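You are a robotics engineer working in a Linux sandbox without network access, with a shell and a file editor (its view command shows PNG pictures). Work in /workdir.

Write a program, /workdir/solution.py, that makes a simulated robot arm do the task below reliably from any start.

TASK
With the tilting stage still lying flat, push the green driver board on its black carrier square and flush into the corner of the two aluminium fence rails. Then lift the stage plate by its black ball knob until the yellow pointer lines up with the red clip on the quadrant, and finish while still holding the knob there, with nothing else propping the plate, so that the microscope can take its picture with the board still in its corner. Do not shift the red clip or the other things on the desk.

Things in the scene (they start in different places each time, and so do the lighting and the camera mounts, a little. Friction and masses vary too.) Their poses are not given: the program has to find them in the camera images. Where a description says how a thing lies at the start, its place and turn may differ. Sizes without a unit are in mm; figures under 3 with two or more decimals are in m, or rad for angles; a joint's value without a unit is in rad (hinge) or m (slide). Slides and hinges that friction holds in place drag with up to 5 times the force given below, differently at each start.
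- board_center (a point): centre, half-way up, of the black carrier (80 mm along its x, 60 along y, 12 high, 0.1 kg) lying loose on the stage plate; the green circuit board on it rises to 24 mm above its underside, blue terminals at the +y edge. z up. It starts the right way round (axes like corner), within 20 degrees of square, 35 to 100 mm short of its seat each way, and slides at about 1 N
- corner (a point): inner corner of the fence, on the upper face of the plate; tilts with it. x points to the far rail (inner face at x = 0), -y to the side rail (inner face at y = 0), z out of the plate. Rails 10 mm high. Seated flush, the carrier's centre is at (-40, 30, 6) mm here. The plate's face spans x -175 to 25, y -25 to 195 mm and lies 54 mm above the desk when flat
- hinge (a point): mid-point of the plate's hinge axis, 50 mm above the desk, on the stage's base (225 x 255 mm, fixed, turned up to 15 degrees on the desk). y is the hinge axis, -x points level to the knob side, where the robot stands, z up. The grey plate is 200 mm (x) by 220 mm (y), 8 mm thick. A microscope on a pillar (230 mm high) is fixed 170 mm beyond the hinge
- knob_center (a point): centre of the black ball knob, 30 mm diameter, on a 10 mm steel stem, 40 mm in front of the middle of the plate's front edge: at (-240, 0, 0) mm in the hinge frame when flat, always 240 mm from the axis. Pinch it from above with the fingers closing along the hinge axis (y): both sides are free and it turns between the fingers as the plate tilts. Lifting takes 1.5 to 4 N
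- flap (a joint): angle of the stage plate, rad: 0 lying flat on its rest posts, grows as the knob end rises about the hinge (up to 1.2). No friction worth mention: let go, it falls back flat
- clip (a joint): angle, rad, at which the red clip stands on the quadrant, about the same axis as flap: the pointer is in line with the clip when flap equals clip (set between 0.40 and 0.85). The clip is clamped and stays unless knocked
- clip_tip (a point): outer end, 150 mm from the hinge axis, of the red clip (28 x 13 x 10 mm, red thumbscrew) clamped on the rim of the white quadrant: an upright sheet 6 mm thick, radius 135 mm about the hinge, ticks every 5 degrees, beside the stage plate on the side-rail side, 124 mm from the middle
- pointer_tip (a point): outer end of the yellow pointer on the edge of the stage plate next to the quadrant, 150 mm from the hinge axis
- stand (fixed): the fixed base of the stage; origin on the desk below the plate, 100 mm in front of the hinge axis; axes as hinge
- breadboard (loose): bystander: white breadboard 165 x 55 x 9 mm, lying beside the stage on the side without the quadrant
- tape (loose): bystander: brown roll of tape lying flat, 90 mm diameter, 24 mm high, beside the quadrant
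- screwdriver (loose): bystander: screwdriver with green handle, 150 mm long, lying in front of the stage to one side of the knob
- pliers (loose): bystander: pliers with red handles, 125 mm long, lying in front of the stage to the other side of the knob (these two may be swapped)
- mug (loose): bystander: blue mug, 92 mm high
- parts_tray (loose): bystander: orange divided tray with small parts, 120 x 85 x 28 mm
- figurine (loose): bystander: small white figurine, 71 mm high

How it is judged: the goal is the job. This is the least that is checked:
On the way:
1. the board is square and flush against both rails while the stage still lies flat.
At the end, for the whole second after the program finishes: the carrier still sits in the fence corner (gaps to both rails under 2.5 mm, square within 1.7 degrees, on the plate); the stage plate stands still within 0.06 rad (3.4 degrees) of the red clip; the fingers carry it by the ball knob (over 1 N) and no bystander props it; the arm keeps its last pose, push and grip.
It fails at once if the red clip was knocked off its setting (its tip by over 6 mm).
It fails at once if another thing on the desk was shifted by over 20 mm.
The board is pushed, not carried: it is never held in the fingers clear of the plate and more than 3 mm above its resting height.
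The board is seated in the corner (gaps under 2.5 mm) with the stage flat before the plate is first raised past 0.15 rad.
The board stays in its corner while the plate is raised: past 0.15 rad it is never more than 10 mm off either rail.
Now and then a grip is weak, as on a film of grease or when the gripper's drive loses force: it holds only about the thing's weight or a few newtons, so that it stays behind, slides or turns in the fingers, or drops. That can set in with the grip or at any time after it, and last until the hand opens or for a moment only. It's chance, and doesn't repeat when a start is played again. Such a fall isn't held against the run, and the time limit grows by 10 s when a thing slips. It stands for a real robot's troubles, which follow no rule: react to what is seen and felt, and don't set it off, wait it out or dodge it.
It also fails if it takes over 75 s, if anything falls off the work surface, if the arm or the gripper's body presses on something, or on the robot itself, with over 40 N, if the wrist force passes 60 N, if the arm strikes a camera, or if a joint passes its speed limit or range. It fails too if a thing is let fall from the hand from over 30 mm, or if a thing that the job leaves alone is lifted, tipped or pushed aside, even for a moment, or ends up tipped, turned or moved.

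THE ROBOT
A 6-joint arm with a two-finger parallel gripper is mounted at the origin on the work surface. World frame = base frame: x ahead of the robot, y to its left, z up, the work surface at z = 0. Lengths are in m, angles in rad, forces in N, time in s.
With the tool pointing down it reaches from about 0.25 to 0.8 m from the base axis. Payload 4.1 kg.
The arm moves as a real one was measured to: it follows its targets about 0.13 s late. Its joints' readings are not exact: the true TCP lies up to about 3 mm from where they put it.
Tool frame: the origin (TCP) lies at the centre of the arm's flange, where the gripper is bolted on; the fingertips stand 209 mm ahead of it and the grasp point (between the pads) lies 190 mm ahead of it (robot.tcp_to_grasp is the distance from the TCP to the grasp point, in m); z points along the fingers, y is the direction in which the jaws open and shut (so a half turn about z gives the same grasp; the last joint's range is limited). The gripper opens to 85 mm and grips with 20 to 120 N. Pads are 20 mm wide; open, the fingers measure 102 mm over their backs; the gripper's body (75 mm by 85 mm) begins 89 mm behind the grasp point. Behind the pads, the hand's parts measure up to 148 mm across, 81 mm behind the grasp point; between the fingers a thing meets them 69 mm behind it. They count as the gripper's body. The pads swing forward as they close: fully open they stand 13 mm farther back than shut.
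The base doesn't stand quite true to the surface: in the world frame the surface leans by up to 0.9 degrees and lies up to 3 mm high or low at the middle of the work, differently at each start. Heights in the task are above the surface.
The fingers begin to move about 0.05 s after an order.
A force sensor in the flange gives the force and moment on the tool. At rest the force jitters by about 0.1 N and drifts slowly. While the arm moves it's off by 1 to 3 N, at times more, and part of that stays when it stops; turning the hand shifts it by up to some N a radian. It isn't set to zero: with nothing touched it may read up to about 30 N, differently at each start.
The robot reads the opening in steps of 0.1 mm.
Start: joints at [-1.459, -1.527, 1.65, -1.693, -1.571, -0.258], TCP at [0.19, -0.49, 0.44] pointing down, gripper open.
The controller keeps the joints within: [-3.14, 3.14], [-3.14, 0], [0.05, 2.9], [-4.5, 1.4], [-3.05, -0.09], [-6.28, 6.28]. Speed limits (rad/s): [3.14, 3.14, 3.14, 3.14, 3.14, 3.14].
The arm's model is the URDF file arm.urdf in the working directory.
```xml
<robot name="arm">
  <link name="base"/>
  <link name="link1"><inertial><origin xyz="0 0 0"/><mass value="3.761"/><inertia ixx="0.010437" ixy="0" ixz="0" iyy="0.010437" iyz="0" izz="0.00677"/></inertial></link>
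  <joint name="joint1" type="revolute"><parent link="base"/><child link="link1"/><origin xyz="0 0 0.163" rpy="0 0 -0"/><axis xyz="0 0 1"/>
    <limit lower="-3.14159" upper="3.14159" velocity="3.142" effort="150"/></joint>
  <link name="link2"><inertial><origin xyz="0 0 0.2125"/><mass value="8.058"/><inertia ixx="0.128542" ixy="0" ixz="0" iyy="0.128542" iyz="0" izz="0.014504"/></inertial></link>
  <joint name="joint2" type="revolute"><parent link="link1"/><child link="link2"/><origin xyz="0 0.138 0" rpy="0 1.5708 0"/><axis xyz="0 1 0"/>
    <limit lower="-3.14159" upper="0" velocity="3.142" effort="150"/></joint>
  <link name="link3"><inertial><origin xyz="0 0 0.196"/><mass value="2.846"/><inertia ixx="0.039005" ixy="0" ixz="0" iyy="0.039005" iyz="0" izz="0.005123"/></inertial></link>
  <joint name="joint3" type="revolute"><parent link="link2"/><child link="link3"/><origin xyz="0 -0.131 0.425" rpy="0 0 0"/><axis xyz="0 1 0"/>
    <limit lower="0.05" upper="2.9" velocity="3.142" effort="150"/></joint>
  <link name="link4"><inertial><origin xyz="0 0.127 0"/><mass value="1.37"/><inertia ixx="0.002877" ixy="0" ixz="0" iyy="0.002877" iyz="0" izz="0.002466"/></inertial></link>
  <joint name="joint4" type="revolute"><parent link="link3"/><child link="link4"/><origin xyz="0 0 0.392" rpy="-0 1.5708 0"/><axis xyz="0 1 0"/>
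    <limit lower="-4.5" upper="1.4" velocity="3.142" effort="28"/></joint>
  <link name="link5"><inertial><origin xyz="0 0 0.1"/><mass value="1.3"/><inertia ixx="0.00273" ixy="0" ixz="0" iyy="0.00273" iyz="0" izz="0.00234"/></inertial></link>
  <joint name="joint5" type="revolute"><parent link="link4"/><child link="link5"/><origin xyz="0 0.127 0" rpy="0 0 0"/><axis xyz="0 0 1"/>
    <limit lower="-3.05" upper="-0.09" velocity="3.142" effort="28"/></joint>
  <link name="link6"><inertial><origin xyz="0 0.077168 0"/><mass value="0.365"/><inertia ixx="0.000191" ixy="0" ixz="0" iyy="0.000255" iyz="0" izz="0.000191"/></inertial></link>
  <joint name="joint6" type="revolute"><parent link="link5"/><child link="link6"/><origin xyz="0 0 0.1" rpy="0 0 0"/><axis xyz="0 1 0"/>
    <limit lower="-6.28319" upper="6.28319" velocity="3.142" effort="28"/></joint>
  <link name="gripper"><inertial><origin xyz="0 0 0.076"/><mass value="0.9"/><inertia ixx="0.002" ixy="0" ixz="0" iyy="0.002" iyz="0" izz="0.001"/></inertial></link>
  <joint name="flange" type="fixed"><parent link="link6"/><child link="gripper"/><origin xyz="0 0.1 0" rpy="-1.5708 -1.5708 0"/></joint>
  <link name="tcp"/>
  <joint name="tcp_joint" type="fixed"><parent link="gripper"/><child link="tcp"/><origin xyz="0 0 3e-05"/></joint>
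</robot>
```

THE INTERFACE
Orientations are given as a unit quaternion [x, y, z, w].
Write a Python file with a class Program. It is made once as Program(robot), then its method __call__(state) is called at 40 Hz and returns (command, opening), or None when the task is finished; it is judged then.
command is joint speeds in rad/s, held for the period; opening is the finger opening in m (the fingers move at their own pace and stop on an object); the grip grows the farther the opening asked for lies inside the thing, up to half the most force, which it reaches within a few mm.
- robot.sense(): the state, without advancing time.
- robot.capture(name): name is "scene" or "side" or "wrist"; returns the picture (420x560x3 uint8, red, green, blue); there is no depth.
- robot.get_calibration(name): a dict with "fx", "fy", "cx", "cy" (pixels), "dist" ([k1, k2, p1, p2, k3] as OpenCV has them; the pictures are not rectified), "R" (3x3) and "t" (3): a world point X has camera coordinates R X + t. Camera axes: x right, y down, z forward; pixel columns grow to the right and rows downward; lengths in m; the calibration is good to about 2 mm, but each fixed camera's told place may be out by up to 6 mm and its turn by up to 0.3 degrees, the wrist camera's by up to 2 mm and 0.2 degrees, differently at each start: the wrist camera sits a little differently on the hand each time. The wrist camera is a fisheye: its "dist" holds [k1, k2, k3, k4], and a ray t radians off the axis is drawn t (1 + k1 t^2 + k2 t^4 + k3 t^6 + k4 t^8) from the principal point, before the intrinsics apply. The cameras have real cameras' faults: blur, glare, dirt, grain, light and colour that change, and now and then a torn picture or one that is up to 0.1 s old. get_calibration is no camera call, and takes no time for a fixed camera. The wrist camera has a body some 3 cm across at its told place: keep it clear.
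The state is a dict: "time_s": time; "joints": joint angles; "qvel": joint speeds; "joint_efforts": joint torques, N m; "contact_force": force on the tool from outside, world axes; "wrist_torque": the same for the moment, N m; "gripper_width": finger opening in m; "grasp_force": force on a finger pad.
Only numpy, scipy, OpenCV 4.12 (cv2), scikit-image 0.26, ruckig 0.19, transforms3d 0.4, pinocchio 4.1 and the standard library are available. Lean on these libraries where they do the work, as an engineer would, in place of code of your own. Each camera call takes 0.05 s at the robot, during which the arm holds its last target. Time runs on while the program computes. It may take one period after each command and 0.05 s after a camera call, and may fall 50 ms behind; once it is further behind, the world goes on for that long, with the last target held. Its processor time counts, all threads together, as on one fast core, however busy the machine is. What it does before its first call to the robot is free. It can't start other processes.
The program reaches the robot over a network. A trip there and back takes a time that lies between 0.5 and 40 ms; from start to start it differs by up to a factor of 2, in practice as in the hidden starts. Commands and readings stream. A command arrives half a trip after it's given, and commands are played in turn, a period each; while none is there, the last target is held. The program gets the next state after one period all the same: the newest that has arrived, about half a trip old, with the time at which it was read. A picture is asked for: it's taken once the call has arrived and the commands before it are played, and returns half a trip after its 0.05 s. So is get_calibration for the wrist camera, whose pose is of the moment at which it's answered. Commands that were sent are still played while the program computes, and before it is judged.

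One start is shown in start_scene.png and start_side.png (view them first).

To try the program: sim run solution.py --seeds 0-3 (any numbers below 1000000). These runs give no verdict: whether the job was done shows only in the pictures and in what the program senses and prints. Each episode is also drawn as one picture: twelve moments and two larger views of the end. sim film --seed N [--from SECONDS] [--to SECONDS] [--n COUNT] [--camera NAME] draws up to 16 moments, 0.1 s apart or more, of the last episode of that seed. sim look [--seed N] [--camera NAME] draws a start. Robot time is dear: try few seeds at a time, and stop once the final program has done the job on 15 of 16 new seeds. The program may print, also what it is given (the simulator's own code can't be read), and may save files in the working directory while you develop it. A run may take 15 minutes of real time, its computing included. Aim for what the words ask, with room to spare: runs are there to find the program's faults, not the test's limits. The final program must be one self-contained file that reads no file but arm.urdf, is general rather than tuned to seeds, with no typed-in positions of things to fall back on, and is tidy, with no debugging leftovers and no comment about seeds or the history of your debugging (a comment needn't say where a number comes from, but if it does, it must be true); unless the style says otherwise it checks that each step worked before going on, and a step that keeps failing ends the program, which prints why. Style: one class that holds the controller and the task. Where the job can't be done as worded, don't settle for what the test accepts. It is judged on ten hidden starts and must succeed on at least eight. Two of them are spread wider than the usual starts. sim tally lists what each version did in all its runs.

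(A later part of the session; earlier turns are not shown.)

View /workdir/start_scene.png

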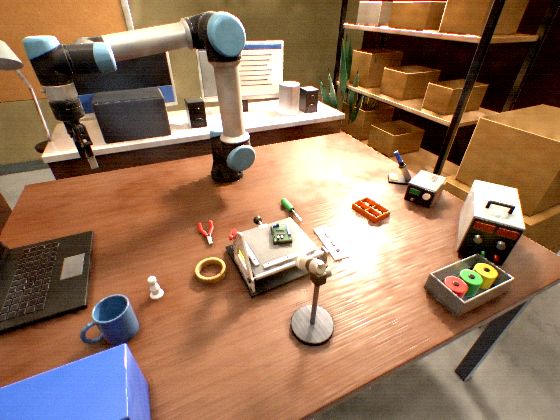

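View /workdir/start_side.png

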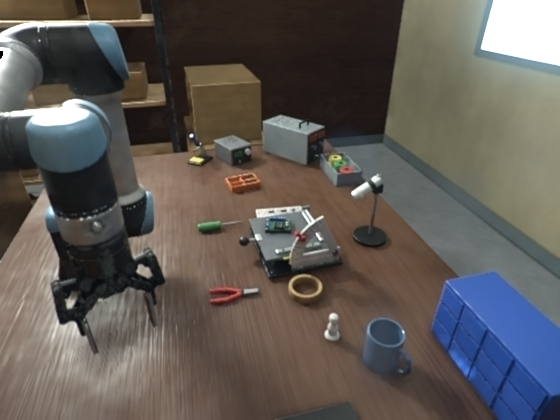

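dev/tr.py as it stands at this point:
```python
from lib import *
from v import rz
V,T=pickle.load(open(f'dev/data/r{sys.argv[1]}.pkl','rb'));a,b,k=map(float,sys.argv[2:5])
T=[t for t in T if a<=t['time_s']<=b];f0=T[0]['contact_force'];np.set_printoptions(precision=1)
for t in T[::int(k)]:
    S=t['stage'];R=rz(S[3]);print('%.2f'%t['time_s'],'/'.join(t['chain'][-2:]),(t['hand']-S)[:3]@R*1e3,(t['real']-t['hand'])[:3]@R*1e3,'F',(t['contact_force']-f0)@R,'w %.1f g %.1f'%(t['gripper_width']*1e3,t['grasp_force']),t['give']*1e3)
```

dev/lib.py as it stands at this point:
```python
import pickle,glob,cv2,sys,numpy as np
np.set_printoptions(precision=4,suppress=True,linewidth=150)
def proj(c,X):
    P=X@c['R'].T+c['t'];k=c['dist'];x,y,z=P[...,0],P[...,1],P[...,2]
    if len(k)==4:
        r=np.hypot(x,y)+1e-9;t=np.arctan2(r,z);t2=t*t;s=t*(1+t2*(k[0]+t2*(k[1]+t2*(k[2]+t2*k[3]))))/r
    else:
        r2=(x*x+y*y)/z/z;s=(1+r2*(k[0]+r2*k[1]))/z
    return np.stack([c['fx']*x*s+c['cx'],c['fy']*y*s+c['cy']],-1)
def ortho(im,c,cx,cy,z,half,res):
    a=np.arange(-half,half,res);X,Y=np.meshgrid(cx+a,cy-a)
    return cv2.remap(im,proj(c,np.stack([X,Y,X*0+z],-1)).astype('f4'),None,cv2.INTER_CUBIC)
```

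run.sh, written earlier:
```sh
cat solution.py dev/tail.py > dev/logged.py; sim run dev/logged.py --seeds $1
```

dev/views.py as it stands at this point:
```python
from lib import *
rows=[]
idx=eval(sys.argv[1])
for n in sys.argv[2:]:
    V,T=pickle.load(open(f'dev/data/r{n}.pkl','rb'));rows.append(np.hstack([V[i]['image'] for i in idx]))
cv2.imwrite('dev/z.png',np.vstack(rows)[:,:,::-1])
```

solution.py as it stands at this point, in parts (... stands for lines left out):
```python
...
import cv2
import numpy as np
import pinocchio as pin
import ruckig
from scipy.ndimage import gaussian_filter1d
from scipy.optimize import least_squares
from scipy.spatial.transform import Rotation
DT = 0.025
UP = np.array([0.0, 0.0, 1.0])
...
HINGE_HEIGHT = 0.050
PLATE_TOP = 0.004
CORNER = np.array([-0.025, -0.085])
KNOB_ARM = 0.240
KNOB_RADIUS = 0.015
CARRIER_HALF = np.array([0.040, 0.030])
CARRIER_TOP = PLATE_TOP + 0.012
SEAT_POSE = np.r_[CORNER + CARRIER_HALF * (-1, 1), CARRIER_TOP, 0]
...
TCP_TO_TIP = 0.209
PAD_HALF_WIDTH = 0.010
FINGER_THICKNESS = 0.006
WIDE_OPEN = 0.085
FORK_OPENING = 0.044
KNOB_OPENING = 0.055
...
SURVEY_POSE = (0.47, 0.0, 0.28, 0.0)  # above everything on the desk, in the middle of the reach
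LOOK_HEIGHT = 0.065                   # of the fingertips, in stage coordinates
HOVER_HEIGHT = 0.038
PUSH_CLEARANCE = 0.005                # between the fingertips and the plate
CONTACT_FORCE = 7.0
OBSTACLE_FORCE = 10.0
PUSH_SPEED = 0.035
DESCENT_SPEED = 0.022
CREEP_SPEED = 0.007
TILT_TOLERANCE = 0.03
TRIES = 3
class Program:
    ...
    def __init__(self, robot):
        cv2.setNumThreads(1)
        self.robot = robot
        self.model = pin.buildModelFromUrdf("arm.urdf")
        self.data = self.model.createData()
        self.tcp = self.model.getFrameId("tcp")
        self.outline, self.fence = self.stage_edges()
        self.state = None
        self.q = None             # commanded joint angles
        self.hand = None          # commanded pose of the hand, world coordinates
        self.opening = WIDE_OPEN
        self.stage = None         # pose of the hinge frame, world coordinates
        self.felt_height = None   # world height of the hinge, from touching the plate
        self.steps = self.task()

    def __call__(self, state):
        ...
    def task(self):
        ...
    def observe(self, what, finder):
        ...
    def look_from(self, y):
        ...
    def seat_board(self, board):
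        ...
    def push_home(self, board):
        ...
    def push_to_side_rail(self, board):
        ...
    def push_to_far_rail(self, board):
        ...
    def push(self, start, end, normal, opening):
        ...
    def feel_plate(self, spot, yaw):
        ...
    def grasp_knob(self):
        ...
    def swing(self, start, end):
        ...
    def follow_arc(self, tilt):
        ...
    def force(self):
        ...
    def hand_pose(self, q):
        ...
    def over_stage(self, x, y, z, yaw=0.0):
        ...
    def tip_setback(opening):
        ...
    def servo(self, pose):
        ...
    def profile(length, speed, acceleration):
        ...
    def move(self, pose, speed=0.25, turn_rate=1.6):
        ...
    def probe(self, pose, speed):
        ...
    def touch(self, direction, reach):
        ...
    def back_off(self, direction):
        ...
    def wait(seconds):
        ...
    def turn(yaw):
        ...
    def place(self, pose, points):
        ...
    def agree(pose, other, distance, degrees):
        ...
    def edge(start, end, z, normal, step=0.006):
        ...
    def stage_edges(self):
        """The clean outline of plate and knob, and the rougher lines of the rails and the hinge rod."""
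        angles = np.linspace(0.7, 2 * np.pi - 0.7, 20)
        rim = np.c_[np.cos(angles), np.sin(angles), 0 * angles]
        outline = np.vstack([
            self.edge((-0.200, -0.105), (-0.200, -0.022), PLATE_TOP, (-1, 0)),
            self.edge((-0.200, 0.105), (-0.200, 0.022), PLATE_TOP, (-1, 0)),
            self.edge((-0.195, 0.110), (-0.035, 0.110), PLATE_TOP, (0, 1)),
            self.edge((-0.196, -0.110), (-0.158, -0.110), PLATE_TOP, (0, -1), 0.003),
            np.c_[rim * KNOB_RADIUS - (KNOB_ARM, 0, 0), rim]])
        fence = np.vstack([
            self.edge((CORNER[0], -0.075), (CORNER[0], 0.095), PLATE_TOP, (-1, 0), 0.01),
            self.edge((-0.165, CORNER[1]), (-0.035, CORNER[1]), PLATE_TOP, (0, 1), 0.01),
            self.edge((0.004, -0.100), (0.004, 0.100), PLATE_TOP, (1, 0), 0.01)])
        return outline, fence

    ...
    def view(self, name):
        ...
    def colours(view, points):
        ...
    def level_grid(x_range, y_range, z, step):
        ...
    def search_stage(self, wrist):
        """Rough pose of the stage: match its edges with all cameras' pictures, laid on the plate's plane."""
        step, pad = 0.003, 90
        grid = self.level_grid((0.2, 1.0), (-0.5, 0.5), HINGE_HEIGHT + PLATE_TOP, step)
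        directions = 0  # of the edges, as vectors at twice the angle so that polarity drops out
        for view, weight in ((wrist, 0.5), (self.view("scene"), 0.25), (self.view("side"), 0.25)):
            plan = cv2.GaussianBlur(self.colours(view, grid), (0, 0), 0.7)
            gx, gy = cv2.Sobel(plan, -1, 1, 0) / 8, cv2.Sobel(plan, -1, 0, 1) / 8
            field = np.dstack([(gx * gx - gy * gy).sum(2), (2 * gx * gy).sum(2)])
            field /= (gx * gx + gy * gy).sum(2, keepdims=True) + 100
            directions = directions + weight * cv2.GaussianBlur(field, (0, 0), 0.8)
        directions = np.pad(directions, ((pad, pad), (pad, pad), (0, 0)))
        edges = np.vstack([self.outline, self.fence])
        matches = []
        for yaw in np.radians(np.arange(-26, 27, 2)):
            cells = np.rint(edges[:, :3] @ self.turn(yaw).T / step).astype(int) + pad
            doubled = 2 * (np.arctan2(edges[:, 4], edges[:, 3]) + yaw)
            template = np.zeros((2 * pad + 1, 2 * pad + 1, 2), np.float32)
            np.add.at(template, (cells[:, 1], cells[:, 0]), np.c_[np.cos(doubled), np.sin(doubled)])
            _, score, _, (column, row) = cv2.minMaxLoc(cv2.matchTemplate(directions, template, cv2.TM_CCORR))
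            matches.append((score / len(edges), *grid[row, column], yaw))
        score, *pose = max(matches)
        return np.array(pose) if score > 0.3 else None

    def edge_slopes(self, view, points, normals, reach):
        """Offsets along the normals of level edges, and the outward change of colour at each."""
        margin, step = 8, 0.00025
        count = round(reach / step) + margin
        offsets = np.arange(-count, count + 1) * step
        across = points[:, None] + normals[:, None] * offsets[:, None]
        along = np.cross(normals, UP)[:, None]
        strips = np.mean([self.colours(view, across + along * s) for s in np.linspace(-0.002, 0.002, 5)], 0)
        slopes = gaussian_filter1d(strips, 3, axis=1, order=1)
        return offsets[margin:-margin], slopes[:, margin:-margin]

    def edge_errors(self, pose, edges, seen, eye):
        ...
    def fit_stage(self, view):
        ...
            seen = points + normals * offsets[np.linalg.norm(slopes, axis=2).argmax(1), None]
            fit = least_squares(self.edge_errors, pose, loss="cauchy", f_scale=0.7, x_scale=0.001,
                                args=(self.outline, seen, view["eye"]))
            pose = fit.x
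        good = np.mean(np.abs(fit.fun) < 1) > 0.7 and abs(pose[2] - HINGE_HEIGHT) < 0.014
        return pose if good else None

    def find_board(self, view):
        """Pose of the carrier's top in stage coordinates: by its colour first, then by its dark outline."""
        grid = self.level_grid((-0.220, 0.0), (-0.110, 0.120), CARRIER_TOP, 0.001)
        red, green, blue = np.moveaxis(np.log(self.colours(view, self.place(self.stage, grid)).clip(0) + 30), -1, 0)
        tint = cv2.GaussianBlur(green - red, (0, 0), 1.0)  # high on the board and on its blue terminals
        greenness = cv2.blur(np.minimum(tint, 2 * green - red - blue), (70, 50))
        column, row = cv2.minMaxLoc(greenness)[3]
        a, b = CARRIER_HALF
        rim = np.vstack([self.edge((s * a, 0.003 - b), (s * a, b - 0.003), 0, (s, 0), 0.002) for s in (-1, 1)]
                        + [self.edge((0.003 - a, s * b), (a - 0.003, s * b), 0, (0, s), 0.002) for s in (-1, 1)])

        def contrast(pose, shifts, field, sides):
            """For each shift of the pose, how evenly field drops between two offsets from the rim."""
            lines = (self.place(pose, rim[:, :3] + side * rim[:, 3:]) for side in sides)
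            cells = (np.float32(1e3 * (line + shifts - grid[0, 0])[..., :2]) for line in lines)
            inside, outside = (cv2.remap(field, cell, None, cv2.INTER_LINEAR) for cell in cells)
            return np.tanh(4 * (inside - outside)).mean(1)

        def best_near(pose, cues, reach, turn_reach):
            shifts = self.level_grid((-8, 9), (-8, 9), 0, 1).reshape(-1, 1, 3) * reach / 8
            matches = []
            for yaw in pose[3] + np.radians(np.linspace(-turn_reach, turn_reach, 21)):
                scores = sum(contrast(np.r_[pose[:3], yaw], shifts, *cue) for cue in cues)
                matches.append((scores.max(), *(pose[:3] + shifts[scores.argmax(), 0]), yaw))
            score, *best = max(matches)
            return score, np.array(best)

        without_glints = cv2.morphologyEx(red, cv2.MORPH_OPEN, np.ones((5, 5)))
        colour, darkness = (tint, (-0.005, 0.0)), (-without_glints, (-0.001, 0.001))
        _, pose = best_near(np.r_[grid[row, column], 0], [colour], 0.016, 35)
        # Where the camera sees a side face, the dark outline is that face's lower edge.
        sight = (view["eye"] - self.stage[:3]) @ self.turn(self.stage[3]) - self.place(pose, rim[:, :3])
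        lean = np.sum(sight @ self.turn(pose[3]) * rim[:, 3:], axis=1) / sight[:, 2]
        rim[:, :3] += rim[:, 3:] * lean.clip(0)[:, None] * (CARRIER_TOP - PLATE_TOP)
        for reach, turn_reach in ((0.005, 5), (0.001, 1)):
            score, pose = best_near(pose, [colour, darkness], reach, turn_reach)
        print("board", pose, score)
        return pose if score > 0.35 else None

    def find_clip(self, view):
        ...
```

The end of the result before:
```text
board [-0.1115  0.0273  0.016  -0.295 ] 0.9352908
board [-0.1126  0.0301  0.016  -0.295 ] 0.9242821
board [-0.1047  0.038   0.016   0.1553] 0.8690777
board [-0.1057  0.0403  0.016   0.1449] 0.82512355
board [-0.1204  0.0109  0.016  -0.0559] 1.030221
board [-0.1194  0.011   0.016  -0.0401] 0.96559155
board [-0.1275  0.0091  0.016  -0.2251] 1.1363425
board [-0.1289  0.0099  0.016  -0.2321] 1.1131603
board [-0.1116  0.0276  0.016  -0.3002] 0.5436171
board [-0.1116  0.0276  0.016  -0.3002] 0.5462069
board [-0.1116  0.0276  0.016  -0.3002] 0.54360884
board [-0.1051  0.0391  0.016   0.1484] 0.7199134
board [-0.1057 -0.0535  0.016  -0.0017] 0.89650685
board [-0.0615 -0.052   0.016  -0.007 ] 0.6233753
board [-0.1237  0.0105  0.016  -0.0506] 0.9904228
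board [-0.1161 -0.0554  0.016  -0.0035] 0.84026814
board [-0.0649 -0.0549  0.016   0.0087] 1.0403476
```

```bash
cd /workdir; sh dev/run.sh 0-3
```

```text
seed 0: ran (36.83 s, 0.87 s of it while the program computed)
  peaks (forces smoothed over 0.04 s; joint_speed as a share of its limit): {'wrist_N': 15.29, 'joint_speed': 0.51}
  printed:
    Clip at 0.551 rad
    board [-0.1051  0.0393  0.016   0.1518] 0.71811044
    felt 0.05062849729731733 [ 0.6955 -0.1392  0.052  -0.2498]
    rail 0.00011772446462075318
    board [-0.1059 -0.0535  0.016   0.0035] 0.9012034
    rail 0.0013525998261491663
    rail -0.00030145722722322064
    board [-0.0652 -0.0562  0.016  -0.0105] 0.7902739
    log 91193
seed 1: ran (38.26 s, 1.03 s of it while the program computed)
  peaks (forces smoothed over 0.04 s; joint_speed as a share of its limit): {'wrist_N': 22.15, 'joint_speed': 0.51}
  printed:
    Clip at 0.798 rad
    board [-0.1209  0.0104  0.016  -0.0663] 1.0026782
    felt 0.0481485881373282 [0.6965 0.1838 0.05   0.2178]
    rail 0.001555765399972237
    board [-0.1169 -0.0561  0.016   0.0017] 0.7921697
    rail 0.0010568783767175719
    rail 0.001129873653230051
    board [-0.0647 -0.0549  0.016   0.0105] 1.0281025
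    log 95471
seed 2: ran (36.82 s, 0.78 s of it while the program computed)
  peaks (forces smoothed over 0.04 s; joint_speed as a share of its limit): {'wrist_N': 16.2, 'joint_speed': 0.51}
  printed:
    Clip at 0.683 rad
    board [-0.1117  0.0276  0.016  -0.3019] 0.54536664
    felt 0.047382094143455095 [ 0.6837 -0.1328  0.0474 -0.2087]
    rail 7.367342363696238e-05
    board [-0.101 -0.053  0.016  0.   ] 1.0604324
    rail 0.0014973828913593442
    rail -0.0001407066616607828
    board [-0.0652 -0.0569  0.016  -0.0157] 0.8940767
    log 7430
seed 3: ran (37.0 s, 0.98 s of it while the program computed)
  peaks (forces smoothed over 0.04 s; joint_speed as a share of its limit): {'wrist_N': 14.02, 'joint_speed': 0.53}
  printed:
    Clip at 0.698 rad
    board [-0.1279  0.0094  0.016  -0.2286] 0.97855866
    felt 0.04629273754082333 [ 0.6987 -0.1266  0.048   0.0335]
    rail 0.0007571858036969963
    board [-0.12   -0.0557  0.016   0.    ] 1.1478174
    rail -0.0009091032895396633
    rail 0.00017738200631521616
    board [-0.0654 -0.0552  0.016  -0.007 ] 0.96367407
    log 9446
seed 0 drawn, picture: /workdir/pics/film_15_0.png
seed 1 drawn, picture: /workdir/pics/film_15_1.png
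seed 2 drawn, picture: /workdir/pics/film_15_2.png
seed 3 drawn, picture: /workdir/pics/film_15_3.png
4 run
```

```bash
cd /workdir; python3 dev/views.py -4,-3,-2 91193 95471 7430 9446; python3 dev/tr.py 95471 29.5 41 4
```

View /workdir/dev/z.png

View /workdir/pics/film_15_1.png

```text
29.52 grasp_knob/move [-199.5    4.7   59.4] [3.4 0.4 3.1] F [0. 0. 0.] w 55.0 g 0.0 0.0
29.62 grasp_knob/move [-207.8    3.7   51.9] [9.7 1.1 8.8] F [ 0.1 -0.3  0.4] w 55.0 g 0.0 0.0
29.72 grasp_knob/move [-219.5    2.4   41.3] [15.5  1.7 14. ] F [0.1 0.  0.9] w 55.0 g 0.0 0.0
29.82 grasp_knob/move [-230.7    1.1   31.1] [16.8  1.9 15.1] F [-0.4  0.1 -0.1] w 55.0 g 0.0 0.0
29.92 grasp_knob/move [-237.7    0.3   24.7] [12.7  1.4 11.5] F [-1.3 -1.1  0.5] w 55.0 g 0.0 0.0
30.02 grasp_knob/move [-239.9    0.    22.7] [6.2 0.7 5.6] F [-0.9 -0.2 -0.7] w 55.0 g 0.0 0.0
30.12 grasp_knob/probe [-240.    -0.    22.5] [1.7 0.2 1.7] F [-1.2  0.1 -0.1] w 55.0 g 0.0 0.0
30.22 grasp_knob/probe [-240.    -0.    20.2] [0.4 0.  2.8] F [-0.4  0.4  0. ] w 55.0 g 0.0 0.0
30.32 grasp_knob/probe [-240.    -0.    16.7] [0.2 0.  4.6] F [-0.8  0.2  0.4] w 55.0 g 0.0 0.0
30.42 grasp_knob/probe [-240.    -0.    13.2] [ 0.1 -0.   5.2] F [0.  0.1 0. ] w 55.0 g 0.0 0.0
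30.52 grasp_knob/probe [-240.    -0.     9.7] [0.  0.  5.3] F [-0.6 -0.3  0.1] w 55.0 g 0.0 0.0
30.62 grasp_knob/probe [-240.    -0.     6.2] [ 0.  -0.   5.3] F [-0.7 -0.5  0.8] w 55.0 g 0.0 0.0
30.72 grasp_knob/probe [-240.    -0.     2.7] [ 0.  -0.   5.3] F [-0.5  0.3  0.5] w 55.0 g 0.0 0.0
30.82 grasp_knob/probe [-240.    -0.    -0.8] [ 0.  -0.   5.3] F [-0.7 -0.7  0.4] w 55.0 g 0.0 0.0
30.92 grasp_knob/probe [-240.    -0.    -4.3] [ 0.  -0.   5.3] F [-0.3 -0.7  0.1] w 55.0 g 0.0 0.0
31.02 grasp_knob/probe [-240.    -0.    -7.8] [ 0.  -0.   5.3] F [-1.  -0.5 -0. ] w 55.0 g 0.0 0.0
31.12 grasp_knob/probe [-240.    -0.   -11.3] [ 0.  -0.   5.3] F [-0.7 -0.1  0.2] w 55.0 g 0.0 0.0
31.22 grasp_knob/probe [-240.    -0.   -14.8] [ 0.  -0.   5.3] F [-0.7  0.1  0.7] w 55.0 g 0.0 0.0
31.32 grasp_knob/probe [-240.    -0.   -18.3] [ 0.  -0.   5.3] F [-0.9  0.1  0.4] w 55.0 g 0.0 0.0
31.42 grasp_knob/probe [-240.    -0.   -21.3] [ 0.  -0.   4.7] F [-0.5 -0.2  1.1] w 55.0 g 0.0 0.0
31.52 grasp_knob/probe [-240.    -0.   -21.7] [-0.  0.  2.] F [-0.8 -0.1  0.4] w 55.0 g 0.0 0.0
31.62 grasp_knob/wait [-240.    -0.   -21.7] [-0.1  0.   0.4] F [-1.   0.4  0.2] w 55.0 g 0.0 0.0
31.72 grasp_knob/wait [-240.    -0.   -21.7] [-0.   0.   0.1] F [-1.2 -0.   0.2] w 55.0 g 0.0 0.0
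31.82 task/grasp_knob [-240.    -0.   -21.7] [-0.  0.  0.] F [-1.2  0.2  0.7] w 55.0 g 0.0 [0. 0.]
31.92 task/grasp_knob [-240.    -0.   -21.7] [0. 0. 0.] F [-0.9  0.3  0.3] w 51.4 g 0.0 [0. 0.]
32.02 task/grasp_knob [-240.    -0.   -21.7] [ 0. -0.  0.] F [-1.   0.4  0.2] w 46.2 g 0.0 [0. 0.]
32.12 task/grasp_knob [-240.    -0.   -21.7] [0. 0. 0.] F [-1.1  0.2  0. ] w 41.0 g 0.0 [0. 0.]
32.22 task/grasp_knob [-240.    -0.   -21.7] [-0.  0. -0.] F [-1.2  0.2  0.5] w 35.9 g 0.0 [0. 0.]
32.32 task/grasp_knob [-240.    -0.2  -21.7] [ 0.1 -0.8  0.2] F [ -4.  -12.3   4.5] w 30.8 g 5.8 [ 0.  -0.2]
32.42 task/grasp_knob [-240.1   -0.6  -21.7] [ 0.3 -1.2  0.6] F [-10.5 -12.3  16.6] w 26.4 g 48.9 [ 0.1 -0.6]
32.52 task/grasp_knob [-240.4   -0.9  -21.7] [ 0.5 -1.   0.7] F [-8.3 -9.9 14.2] w 25.8 g 59.0 [ 0.4 -0.9]
32.62 task/grasp_knob [-240.5   -1.1  -21.7] [ 0.6 -0.8  0.7] F [-5.9 -7.8 12.2] w 25.8 g 58.8 [ 0.5 -1.1]
32.72 task/grasp_knob [-240.5   -1.3  -21.7] [ 0.6 -0.8  0.7] F [-4.1 -6.1 11.5] w 25.8 g 58.8 [ 0.5 -1.3]
32.88 task/swing [-240.5   -1.4  -21.3] [ 0.6 -0.7  0.3] F [-3.3 -4.9 10.9] w 25.8 g 58.7 [ 0.5 -1.4]
32.98 task/swing [-240.5   -1.4  -19.6] [ 0.5 -0.6 -1.2] F [ 0.5 -5.   3.1] w 25.7 g 59.0 [ 0.5 -1.4]
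33.08 task/swing [-240.4   -1.5  -16.4] [ 0.4 -0.6 -3.6] F [ 4.1 -5.  -3.1] w 25.7 g 59.3 [ 0.4 -1.5]
33.17 task/swing [-240.1   -1.6  -11.7] [ 0.2 -0.5 -5.9] F [ 4.6 -4.6 -3. ] w 25.7 g 59.3 [ 0.3 -1.6]
33.27 task/swing [-239.7   -1.6   -6. ] [-0.1 -0.5 -7.8] F [ 4.7 -4.6 -3.7] w 25.7 g 59.3 [ 0.2 -1.6]
33.38 task/swing [-239.2   -1.7   -0. ] [-0.4 -0.4 -8.6] F [ 3.8 -4.4 -4.5] w 25.7 g 59.3 [ 0.1 -1.7]
33.48 task/swing [-238.5   -1.7    5.9] [-0.6 -0.4 -8.9] F [ 4.3 -3.6 -4.8] w 25.7 g 59.3 [ 0.  -1.7]
33.58 task/swing [-237.6   -1.7   11.9] [-0.9 -0.4 -8.9] F [ 4.2 -3.2 -4.7] w 25.7 g 59.3 [-0.1 -1.7]
33.67 task/swing [-236.6   -1.7   17.8] [-1.2 -0.4 -8.9] F [ 5.  -2.7 -4.7] w 25.7 g 59.4 [-0.2 -1.7]
33.77 task/swing [-235.4   -1.7   23.6] [-1.5 -0.4 -8.9] F [ 4.5 -3.1 -5.8] w 25.7 g 59.4 [-0.3 -1.7]
33.88 task/swing [-234.1   -1.7   29.5] [-1.7 -0.4 -8.9] F [ 3.4 -3.8 -4.9] w 25.7 g 59.4 [-0.4 -1.7]
33.98 task/swing [-232.6   -1.8   35.3] [-2.  -0.4 -8.9] F [ 3.6 -4.5 -5.9] w 25.7 g 59.4 [-0.5 -1.8]
34.08 task/swing [-231.1   -1.8   41. ] [-2.2 -0.3 -8.9] F [ 2.6 -3.8 -5.3] w 25.7 g 59.4 [-0.6 -1.8]
34.17 task/swing [-229.4   -1.8   46.8] [-2.5 -0.3 -8.9] F [ 2.2 -3.4 -5.7] w 25.7 g 59.4 [-0.6 -1.8]
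34.27 task/swing [-227.6   -1.8   52.4] [-2.7 -0.3 -8.9] F [ 1.6 -3.2 -4.8] w 25.7 g 59.4 [-0.7 -1.8]
34.38 task/swing [-225.6   -1.8   58.1] [-2.9 -0.3 -8.8] F [ 1.6 -3.4 -5.5] w 25.7 g 59.4 [-0.7 -1.8]
34.48 task/swing [-223.4   -1.8   63.7] [-3.2 -0.3 -8.7] F [ 2.3 -2.8 -5.6] w 25.7 g 59.4 [-0.8 -1.8]
34.58 task/swing [-221.2   -1.8   69.2] [-3.4 -0.3 -8.7] F [ 1.6 -3.  -4.9] w 25.7 g 59.4 [-0.9 -1.8]
34.67 task/swing [-218.8   -1.8   74.6] [-3.6 -0.3 -8.6] F [ 0.9 -3.1 -5.4] w 25.7 g 59.4 [-0.9 -1.8]
34.77 task/swing [-216.3   -1.8   80.1] [-3.9 -0.2 -8.6] F [ 1.1 -3.  -5.7] w 25.7 g 59.4 [-1.  -1.8]
34.88 task/swing [-213.7   -1.8   85.4] [-4.1 -0.2 -8.5] F [ 1.3 -3.2 -5.7] w 25.7 g 59.4 [-1.  -1.8]
34.98 task/swing [-210.9   -1.8   90.7] [-4.3 -0.2 -8.4] F [ 0.6 -2.8 -4.6] w 25.7 g 59.4 [-1.1 -1.8]
35.08 task/swing [-208.    -1.8   95.9] [-4.5 -0.2 -8.3] F [ 0.4 -2.4 -5.8] w 25.7 g 59.4 [-1.1 -1.8]
35.17 task/swing [-205.    -1.8  101. ] [-4.7 -0.2 -8.2] F [ 0.6 -2.7 -5.5] w 25.7 g 59.4 [-1.1 -1.8]
35.27 task/swing [-201.8   -1.8  106.1] [-4.9 -0.2 -8.1] F [ 0.1 -1.8 -5.7] w 25.7 g 59.4 [-1.2 -1.8]
35.38 task/swing [-198.5   -1.8  111. ] [-5.1 -0.2 -8. ] F [ 0.6 -1.4 -5.4] w 25.7 g 59.4 [-1.2 -1.8]
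35.48 task/swing [-195.1   -1.8  115.9] [-5.3 -0.1 -7.9] F [ 0.2 -1.3 -4.6] w 25.7 g 59.4 [-1.2 -1.8]
35.58 task/swing [-191.6   -1.8  120.7] [-5.5 -0.1 -7.8] F [-0.4 -1.6 -5.2] w 25.7 g 59.4 [-1.3 -1.8]
35.67 task/swing [-188.    -1.8  125.5] [-5.7 -0.1 -7.7] F [-0.3 -1.3 -5.1] w 25.7 g 59.4 [-1.3 -1.8]
35.77 task/swing [-184.2   -1.8  130.1] [-5.9 -0.1 -7.5] F [-0.3 -0.9 -5.3] w 25.7 g 59.4 [-1.3 -1.8]
35.88 task/swing [-180.4   -1.8  134.6] [-6.1 -0.1 -7.4] F [-0.7 -0.8 -5.3] w 25.7 g 59.4 [-1.3 -1.8]
35.98 task/swing [-176.4   -1.8  139.1] [-6.2 -0.  -7.3] F [-0.8 -0.5 -4.8] w 25.7 g 59.4 [-1.3 -1.8]
36.08 task/swing [-172.6   -1.8  143.1] [-6.1 -0.  -6.8] F [-0.5 -0.4 -5.2] w 25.7 g 59.4 [-1.4 -1.8]
36.17 task/swing [-169.6   -1.8  146.2] [-5.3  0.  -5.7] F [-1.2 -0.4 -4.8] w 25.7 g 59.4 [-1.4 -1.8]
36.27 task/swing [-167.6   -1.8  148.1] [-3.9  0.  -4.2] F [-1.1  0.  -4.8] w 25.7 g 59.4 [-1.4 -1.8]
36.38 task/swing [-166.7   -1.8  149. ] [-2.4  0.1 -2.6] F [-1.  -0.3 -4.3] w 25.7 g 59.4 [-1.4 -1.8]
36.48 task/swing [-166.6   -1.8  149.2] [-1.1  0.1 -1.3] F [-1.2  0.  -5. ] w 25.7 g 59.4 [-1.4 -1.8]
36.58 task/wait [-166.6   -1.8  149.2] [-0.5  0.1 -0.7] F [-1.1 -0.2 -4.9] w 25.7 g 59.4 [-1.4 -1.8]
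36.67 task/wait [-166.6   -1.8  149.2] [-0.4  0.1 -0.6] F [-0.6 -0.2 -5.5] w 25.7 g 59.4 [-1.4 -1.8]
36.77 task/wait [-166.6   -1.8  149.2] [-0.4  0.1 -0.6] F [-0.6 -0.1 -5.5] w 25.7 g 59.4 [-1.4 -1.8]
```

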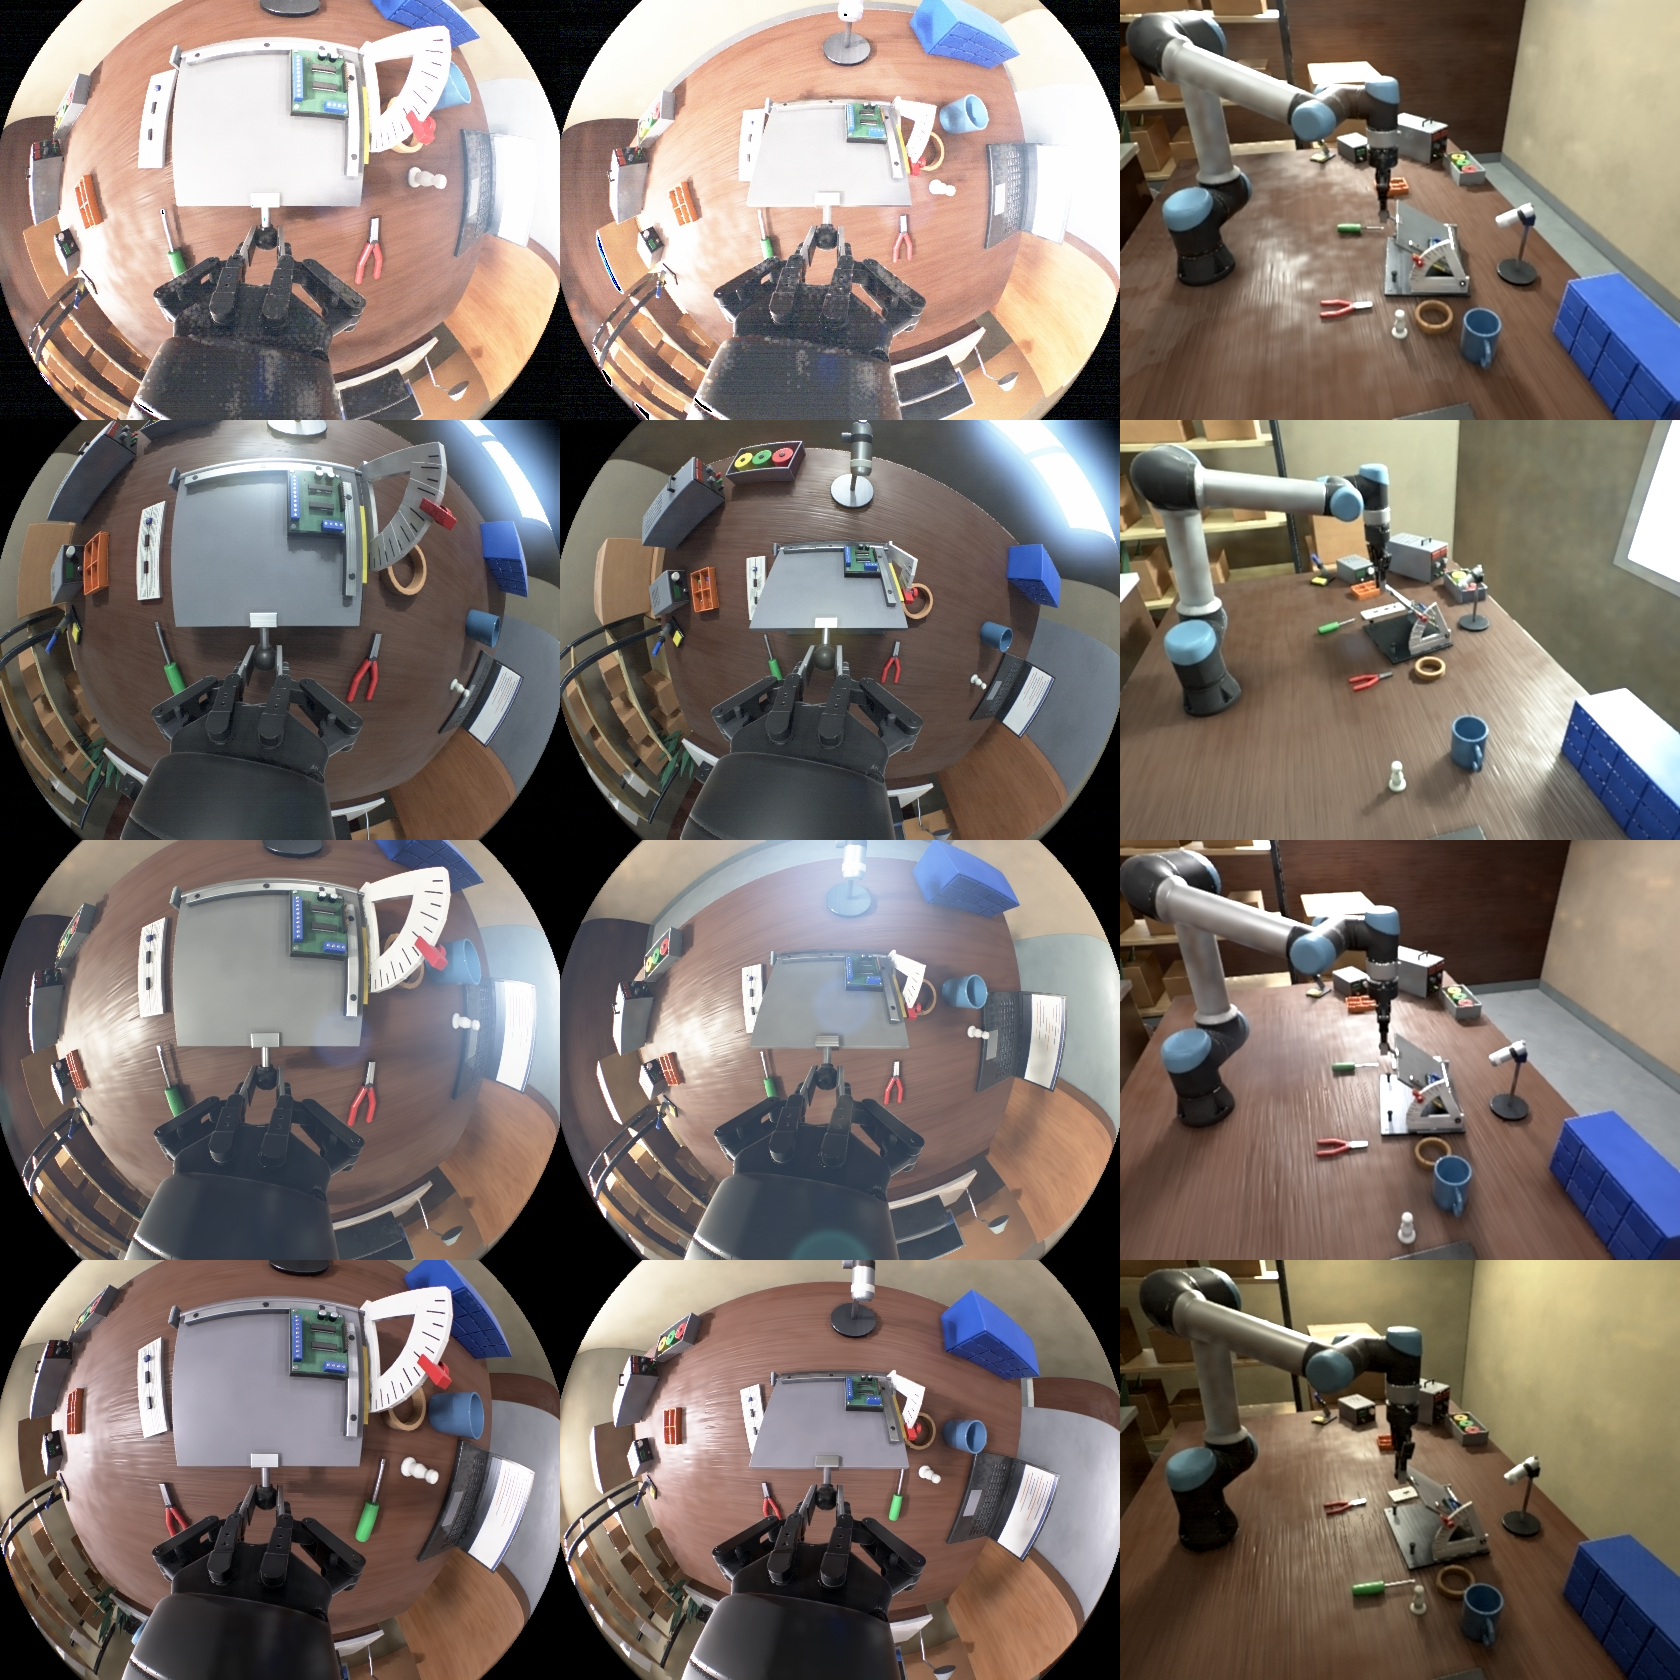

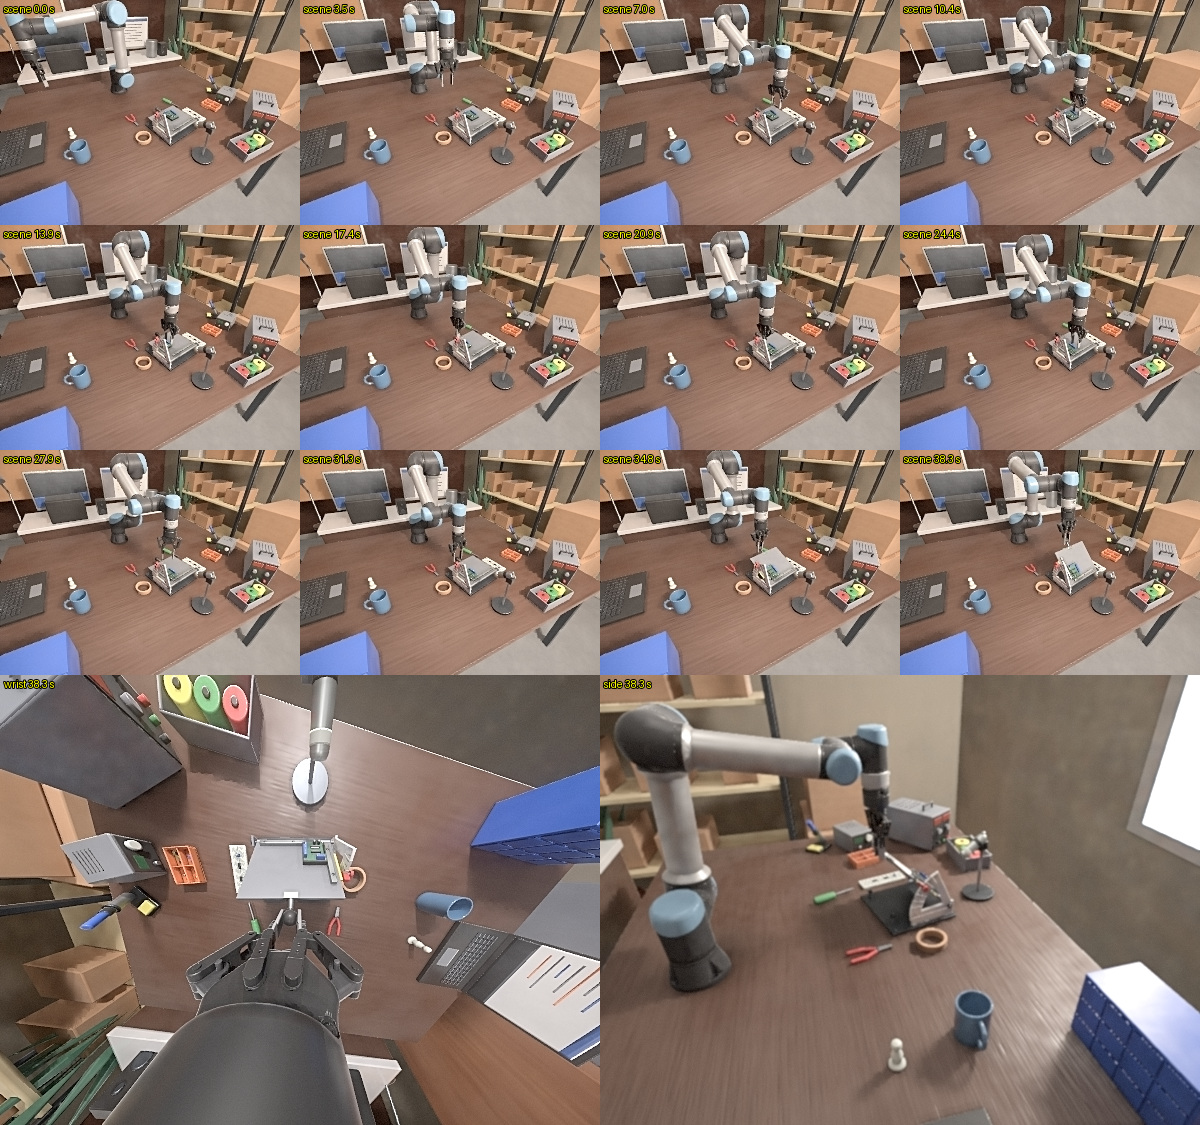

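```bash
cd /workdir; python3 - <<'E'
s=open('solution.py').read()
a=s.index('    def edge_slopes');b=s.index('    def find_board')
s=s[:a]+'''    def find_edges(self, view, points, normals, tangents, reach):
        """For each expected edge point, the normal of the plane through the camera and the edge seen near it."""
        margin, step = 8, 0.00025
        count = round(reach / step) + margin
        offsets = np.arange(-count, count + 1) * step
        across = points[:, None] + normals[:, None] * offsets[:, None]
        strips = sum(self.colours(view, across + s * tangents[:, None]) for s in np.linspace(-0.002, 0.002, 5))
        slopes = np.linalg.norm(gaussian_filter1d(strips, 3, axis=1, order=1), axis=2)
        seen = points + normals * offsets[margin + slopes[:, margin:-margin].argmax(1), None]
        planes = np.cross(seen - view["eye"], tangents)
        return planes / np.linalg.norm(planes, axis=1, keepdims=True)

    def fit_plate(self, view, edges, guess, free):
        """Fit the free ones of (x, y, z, yaw, tilt) to the plate's edges. None if they match badly."""
        values = np.array(guess)

        def placed(unknowns):
            values[free] = unknowns
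            rotation = Rotation.from_euler("ZY", values[3:])
            return rotation.apply(edges[:, :3]) + values[:3], rotation

        for reach in (0.010, 0.005, 0.003):
            points, rotation = placed(values[free])
            normals, tangents = rotation.apply(edges[:, 3:]), rotation.apply(np.cross(edges[:, 3:], UP))
            planes = self.find_edges(view, points, normals, tangents, reach)
            fit = least_squares(lambda p: 1e3 * np.sum((placed(p)[0] - view["eye"]) * planes, axis=1),
                                values[free], loss="cauchy", f_scale=0.7, x_scale=0.001)
            values[free] = fit.x
        print("plate", values, np.mean(np.abs(fit.fun) < 1))
        return values if np.mean(np.abs(fit.fun) < 1) > 0.7 else None

    def fit_stage(self, view):
        """Exact pose of the flat stage, from the outline of plate and knob."""
        fit = self.fit_plate(view, np.vstack([self.plate, self.knob]), (*self.stage, 0.0), [0, 1, 2, 3])
        return fit[:4] if fit is not None and abs(fit[2] - HINGE_HEIGHT) < 0.014 else None

    def find_tilt(self, view):
        """Angle of the raised plate. Its place is left free to take up the errors of the arm."""
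        fit = self.fit_plate(view, self.plate, (*self.stage, self.tilt), [0, 1, 3, 4])
        return None if fit is None else fit[4]

'''+s[b:]
s=s.replace("self.outline, self.fence = self.stage_edges()","self.plate, self.knob, self.fence = self.stage_edges()").replace("np.vstack([self.outline, self.fence])","np.vstack([self.plate, self.knob, self.fence])")
s=s.replace("        outline = np.vstack([","        knob = np.c_[rim * KNOB_RADIUS - (KNOB_ARM, 0, 0), rim]\n        plate = np.vstack([").replace(''',
            np.c_[rim * KNOB_RADIUS - (KNOB_ARM, 0, 0), rim]])''',"])").replace("return outline, fence","return plate, knob, fence")
open('solution.py','w').write(s)
E
cat > dev/t.py <<'E'
from lib import *
sys.path.insert(0,'.');import solution as S
P=S.Program(None);t=[]
for n in sys.argv[1:]:
    V,T=pickle.load(open(f'dev/data/r{n}.pkl','rb'));V=[dict(v,image=v['image'].astype('f4')) for v in V]
    print(n,'w',T[-1]['gripper_width'],T[-1]['grasp_force'])
    for v in V[3:-3]:
        if 'push_home' in v['chain']: continue
        P.stage=v['stage'];P.stage=P.fit_stage(v);print('   clip',P.find_clip(v))
    P.stage=V[4]['stage'];c=P.find_clip(V[4]);v=V[-3];P.stage=v['stage']
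    for d in (0,.04,.08,.15): P.tilt=c+d;P.find_tilt(v)
    X,Z=np.meshgrid(np.arange(-.18,-.02,.0004),np.arange(.16,-.0,-.0004));t.append(P.colours(v,P.place(P.stage,np.stack([X,X*0-.116,Z],-1))))
cv2.imwrite('dev/z.png',(np.hstack(t)[:,:,::-1]).clip(0,255).astype('u1'))
E
python3 dev/t.py 91193 95471 7430 9446
```

View /workdir/dev/z.png

```text
91193 w 0.025596 59.35693055391312
plate [ 0.6955 -0.1392  0.052  -0.2499  0.    ] 0.7840909090909091
   clip 0.5520000000000003
plate [ 0.6956 -0.1392  0.0521 -0.2499  0.    ] 0.8068181818181818
   clip 0.5510000000000003
plate [ 0.6955 -0.1392  0.0521 -0.2499  0.    ] 0.7954545454545454
   clip 0.5510000000000003
plate [ 0.6964 -0.1386  0.0528 -0.2442  0.    ] 0.9431818181818182
   clip 0.5640000000000003
plate [ 0.6964 -0.1386  0.0527 -0.2442  0.    ] 0.9659090909090909
   clip 0.5640000000000003
plate [ 0.6966 -0.1397  0.0532 -0.2486  0.    ] 0.9204545454545454
   clip 0.5450000000000004
plate [ 0.6963 -0.1372  0.0528 -0.2296  0.541 ] 0.8382352941176471
plate [ 0.6963 -0.1372  0.0528 -0.2294  0.5408] 0.8088235294117647
plate [ 0.6963 -0.1371  0.0528 -0.2293  0.5408] 0.8382352941176471
plate [ 0.6903 -0.1591  0.0528 -0.358   0.6929] 0.38235294117647056
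95471 w 0.025703999999999998 59.36945468187332
plate [0.6965 0.1838 0.05   0.2179 0.    ] 0.9090909090909091
   clip 0.7960000000000005
plate [0.6965 0.1837 0.05   0.2171 0.    ] 0.9204545454545454
   clip 0.7980000000000005
plate [0.6965 0.1838 0.0501 0.2176 0.    ] 0.9090909090909091
   clip 0.7960000000000005
plate [0.6976 0.1834 0.0505 0.2152 0.    ] 0.8636363636363636
   clip 0.8010000000000005
plate [0.6976 0.1834 0.0505 0.2155 0.    ] 0.9204545454545454
   clip 0.8000000000000005
plate [0.6978 0.183  0.0506 0.2146 0.    ] 0.8409090909090909
   clip 0.7880000000000005
plate [0.6994 0.1836 0.0505 0.2143 0.7872] 0.8823529411764706
plate [0.6994 0.1837 0.0505 0.2146 0.7868] 0.8529411764705882
plate [0.6933 0.1832 0.0505 0.2145 0.8409] 0.6176470588235294
plate [0.7095 0.2036 0.0505 0.2971 0.8229] 0.4852941176470588
7430 w 0.025488 59.484451711177826
plate [ 0.6838 -0.1328  0.0474 -0.2088  0.    ] 0.7954545454545454
   clip 0.6830000000000003
plate [ 0.6837 -0.1328  0.0474 -0.2086  0.    ] 0.7954545454545454
   clip 0.6830000000000003
plate [ 0.6837 -0.1329  0.0474 -0.2087  0.    ] 0.7954545454545454
   clip 0.6830000000000003
plate [ 0.685  -0.1332  0.048  -0.2091  0.    ] 0.9090909090909091
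   clip 0.6870000000000004
plate [ 0.685  -0.1332  0.048  -0.209   0.    ] 0.8977272727272727
   clip 0.6860000000000004
plate [ 0.6849 -0.134   0.0484 -0.2122  0.    ] 0.8636363636363636
   clip 0.6720000000000004
plate [ 0.6804 -0.1332  0.0481 -0.2103  0.6899] 0.7058823529411765
plate [ 0.6798 -0.1329  0.0481 -0.2121  0.6978] 0.6911764705882353
plate [ 0.6737 -0.1291  0.0481 -0.2237  0.7727] 0.6470588235294118
plate [ 0.7025 -0.1158  0.0481 -0.1037  0.7245] 0.4411764705882353
9446 w 0.02538 59.51081871986389
plate [ 0.6987 -0.1266  0.048   0.0337  0.    ] 0.8409090909090909
   clip 0.6980000000000004
plate [ 0.6988 -0.1265  0.0482  0.0337  0.    ] 0.8409090909090909
   clip 0.6960000000000004
plate [ 0.6988 -0.1265  0.0482  0.034   0.    ] 0.8409090909090909
   clip 0.6960000000000004
plate [ 0.6993 -0.1265  0.0481  0.0363  0.    ] 0.9659090909090909
   clip 0.7030000000000004
plate [ 0.6993 -0.1265  0.0481  0.0362  0.    ] 0.9545454545454546
   clip 0.7030000000000004
plate [ 0.6995 -0.127   0.0484  0.0344  0.    ] 0.875
   clip 0.6900000000000004
plate [ 0.6954 -0.1267  0.0481  0.0359  0.7039] 0.5441176470588235
plate [ 0.6955 -0.1269  0.0481  0.0351  0.704 ] 0.5588235294117647
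plate [ 0.6956 -0.1267  0.0481  0.036   0.7031] 0.5588235294117647
plate [ 0.7052 -0.1223  0.0481  0.0236  0.7975] 0.38235294117647056
```

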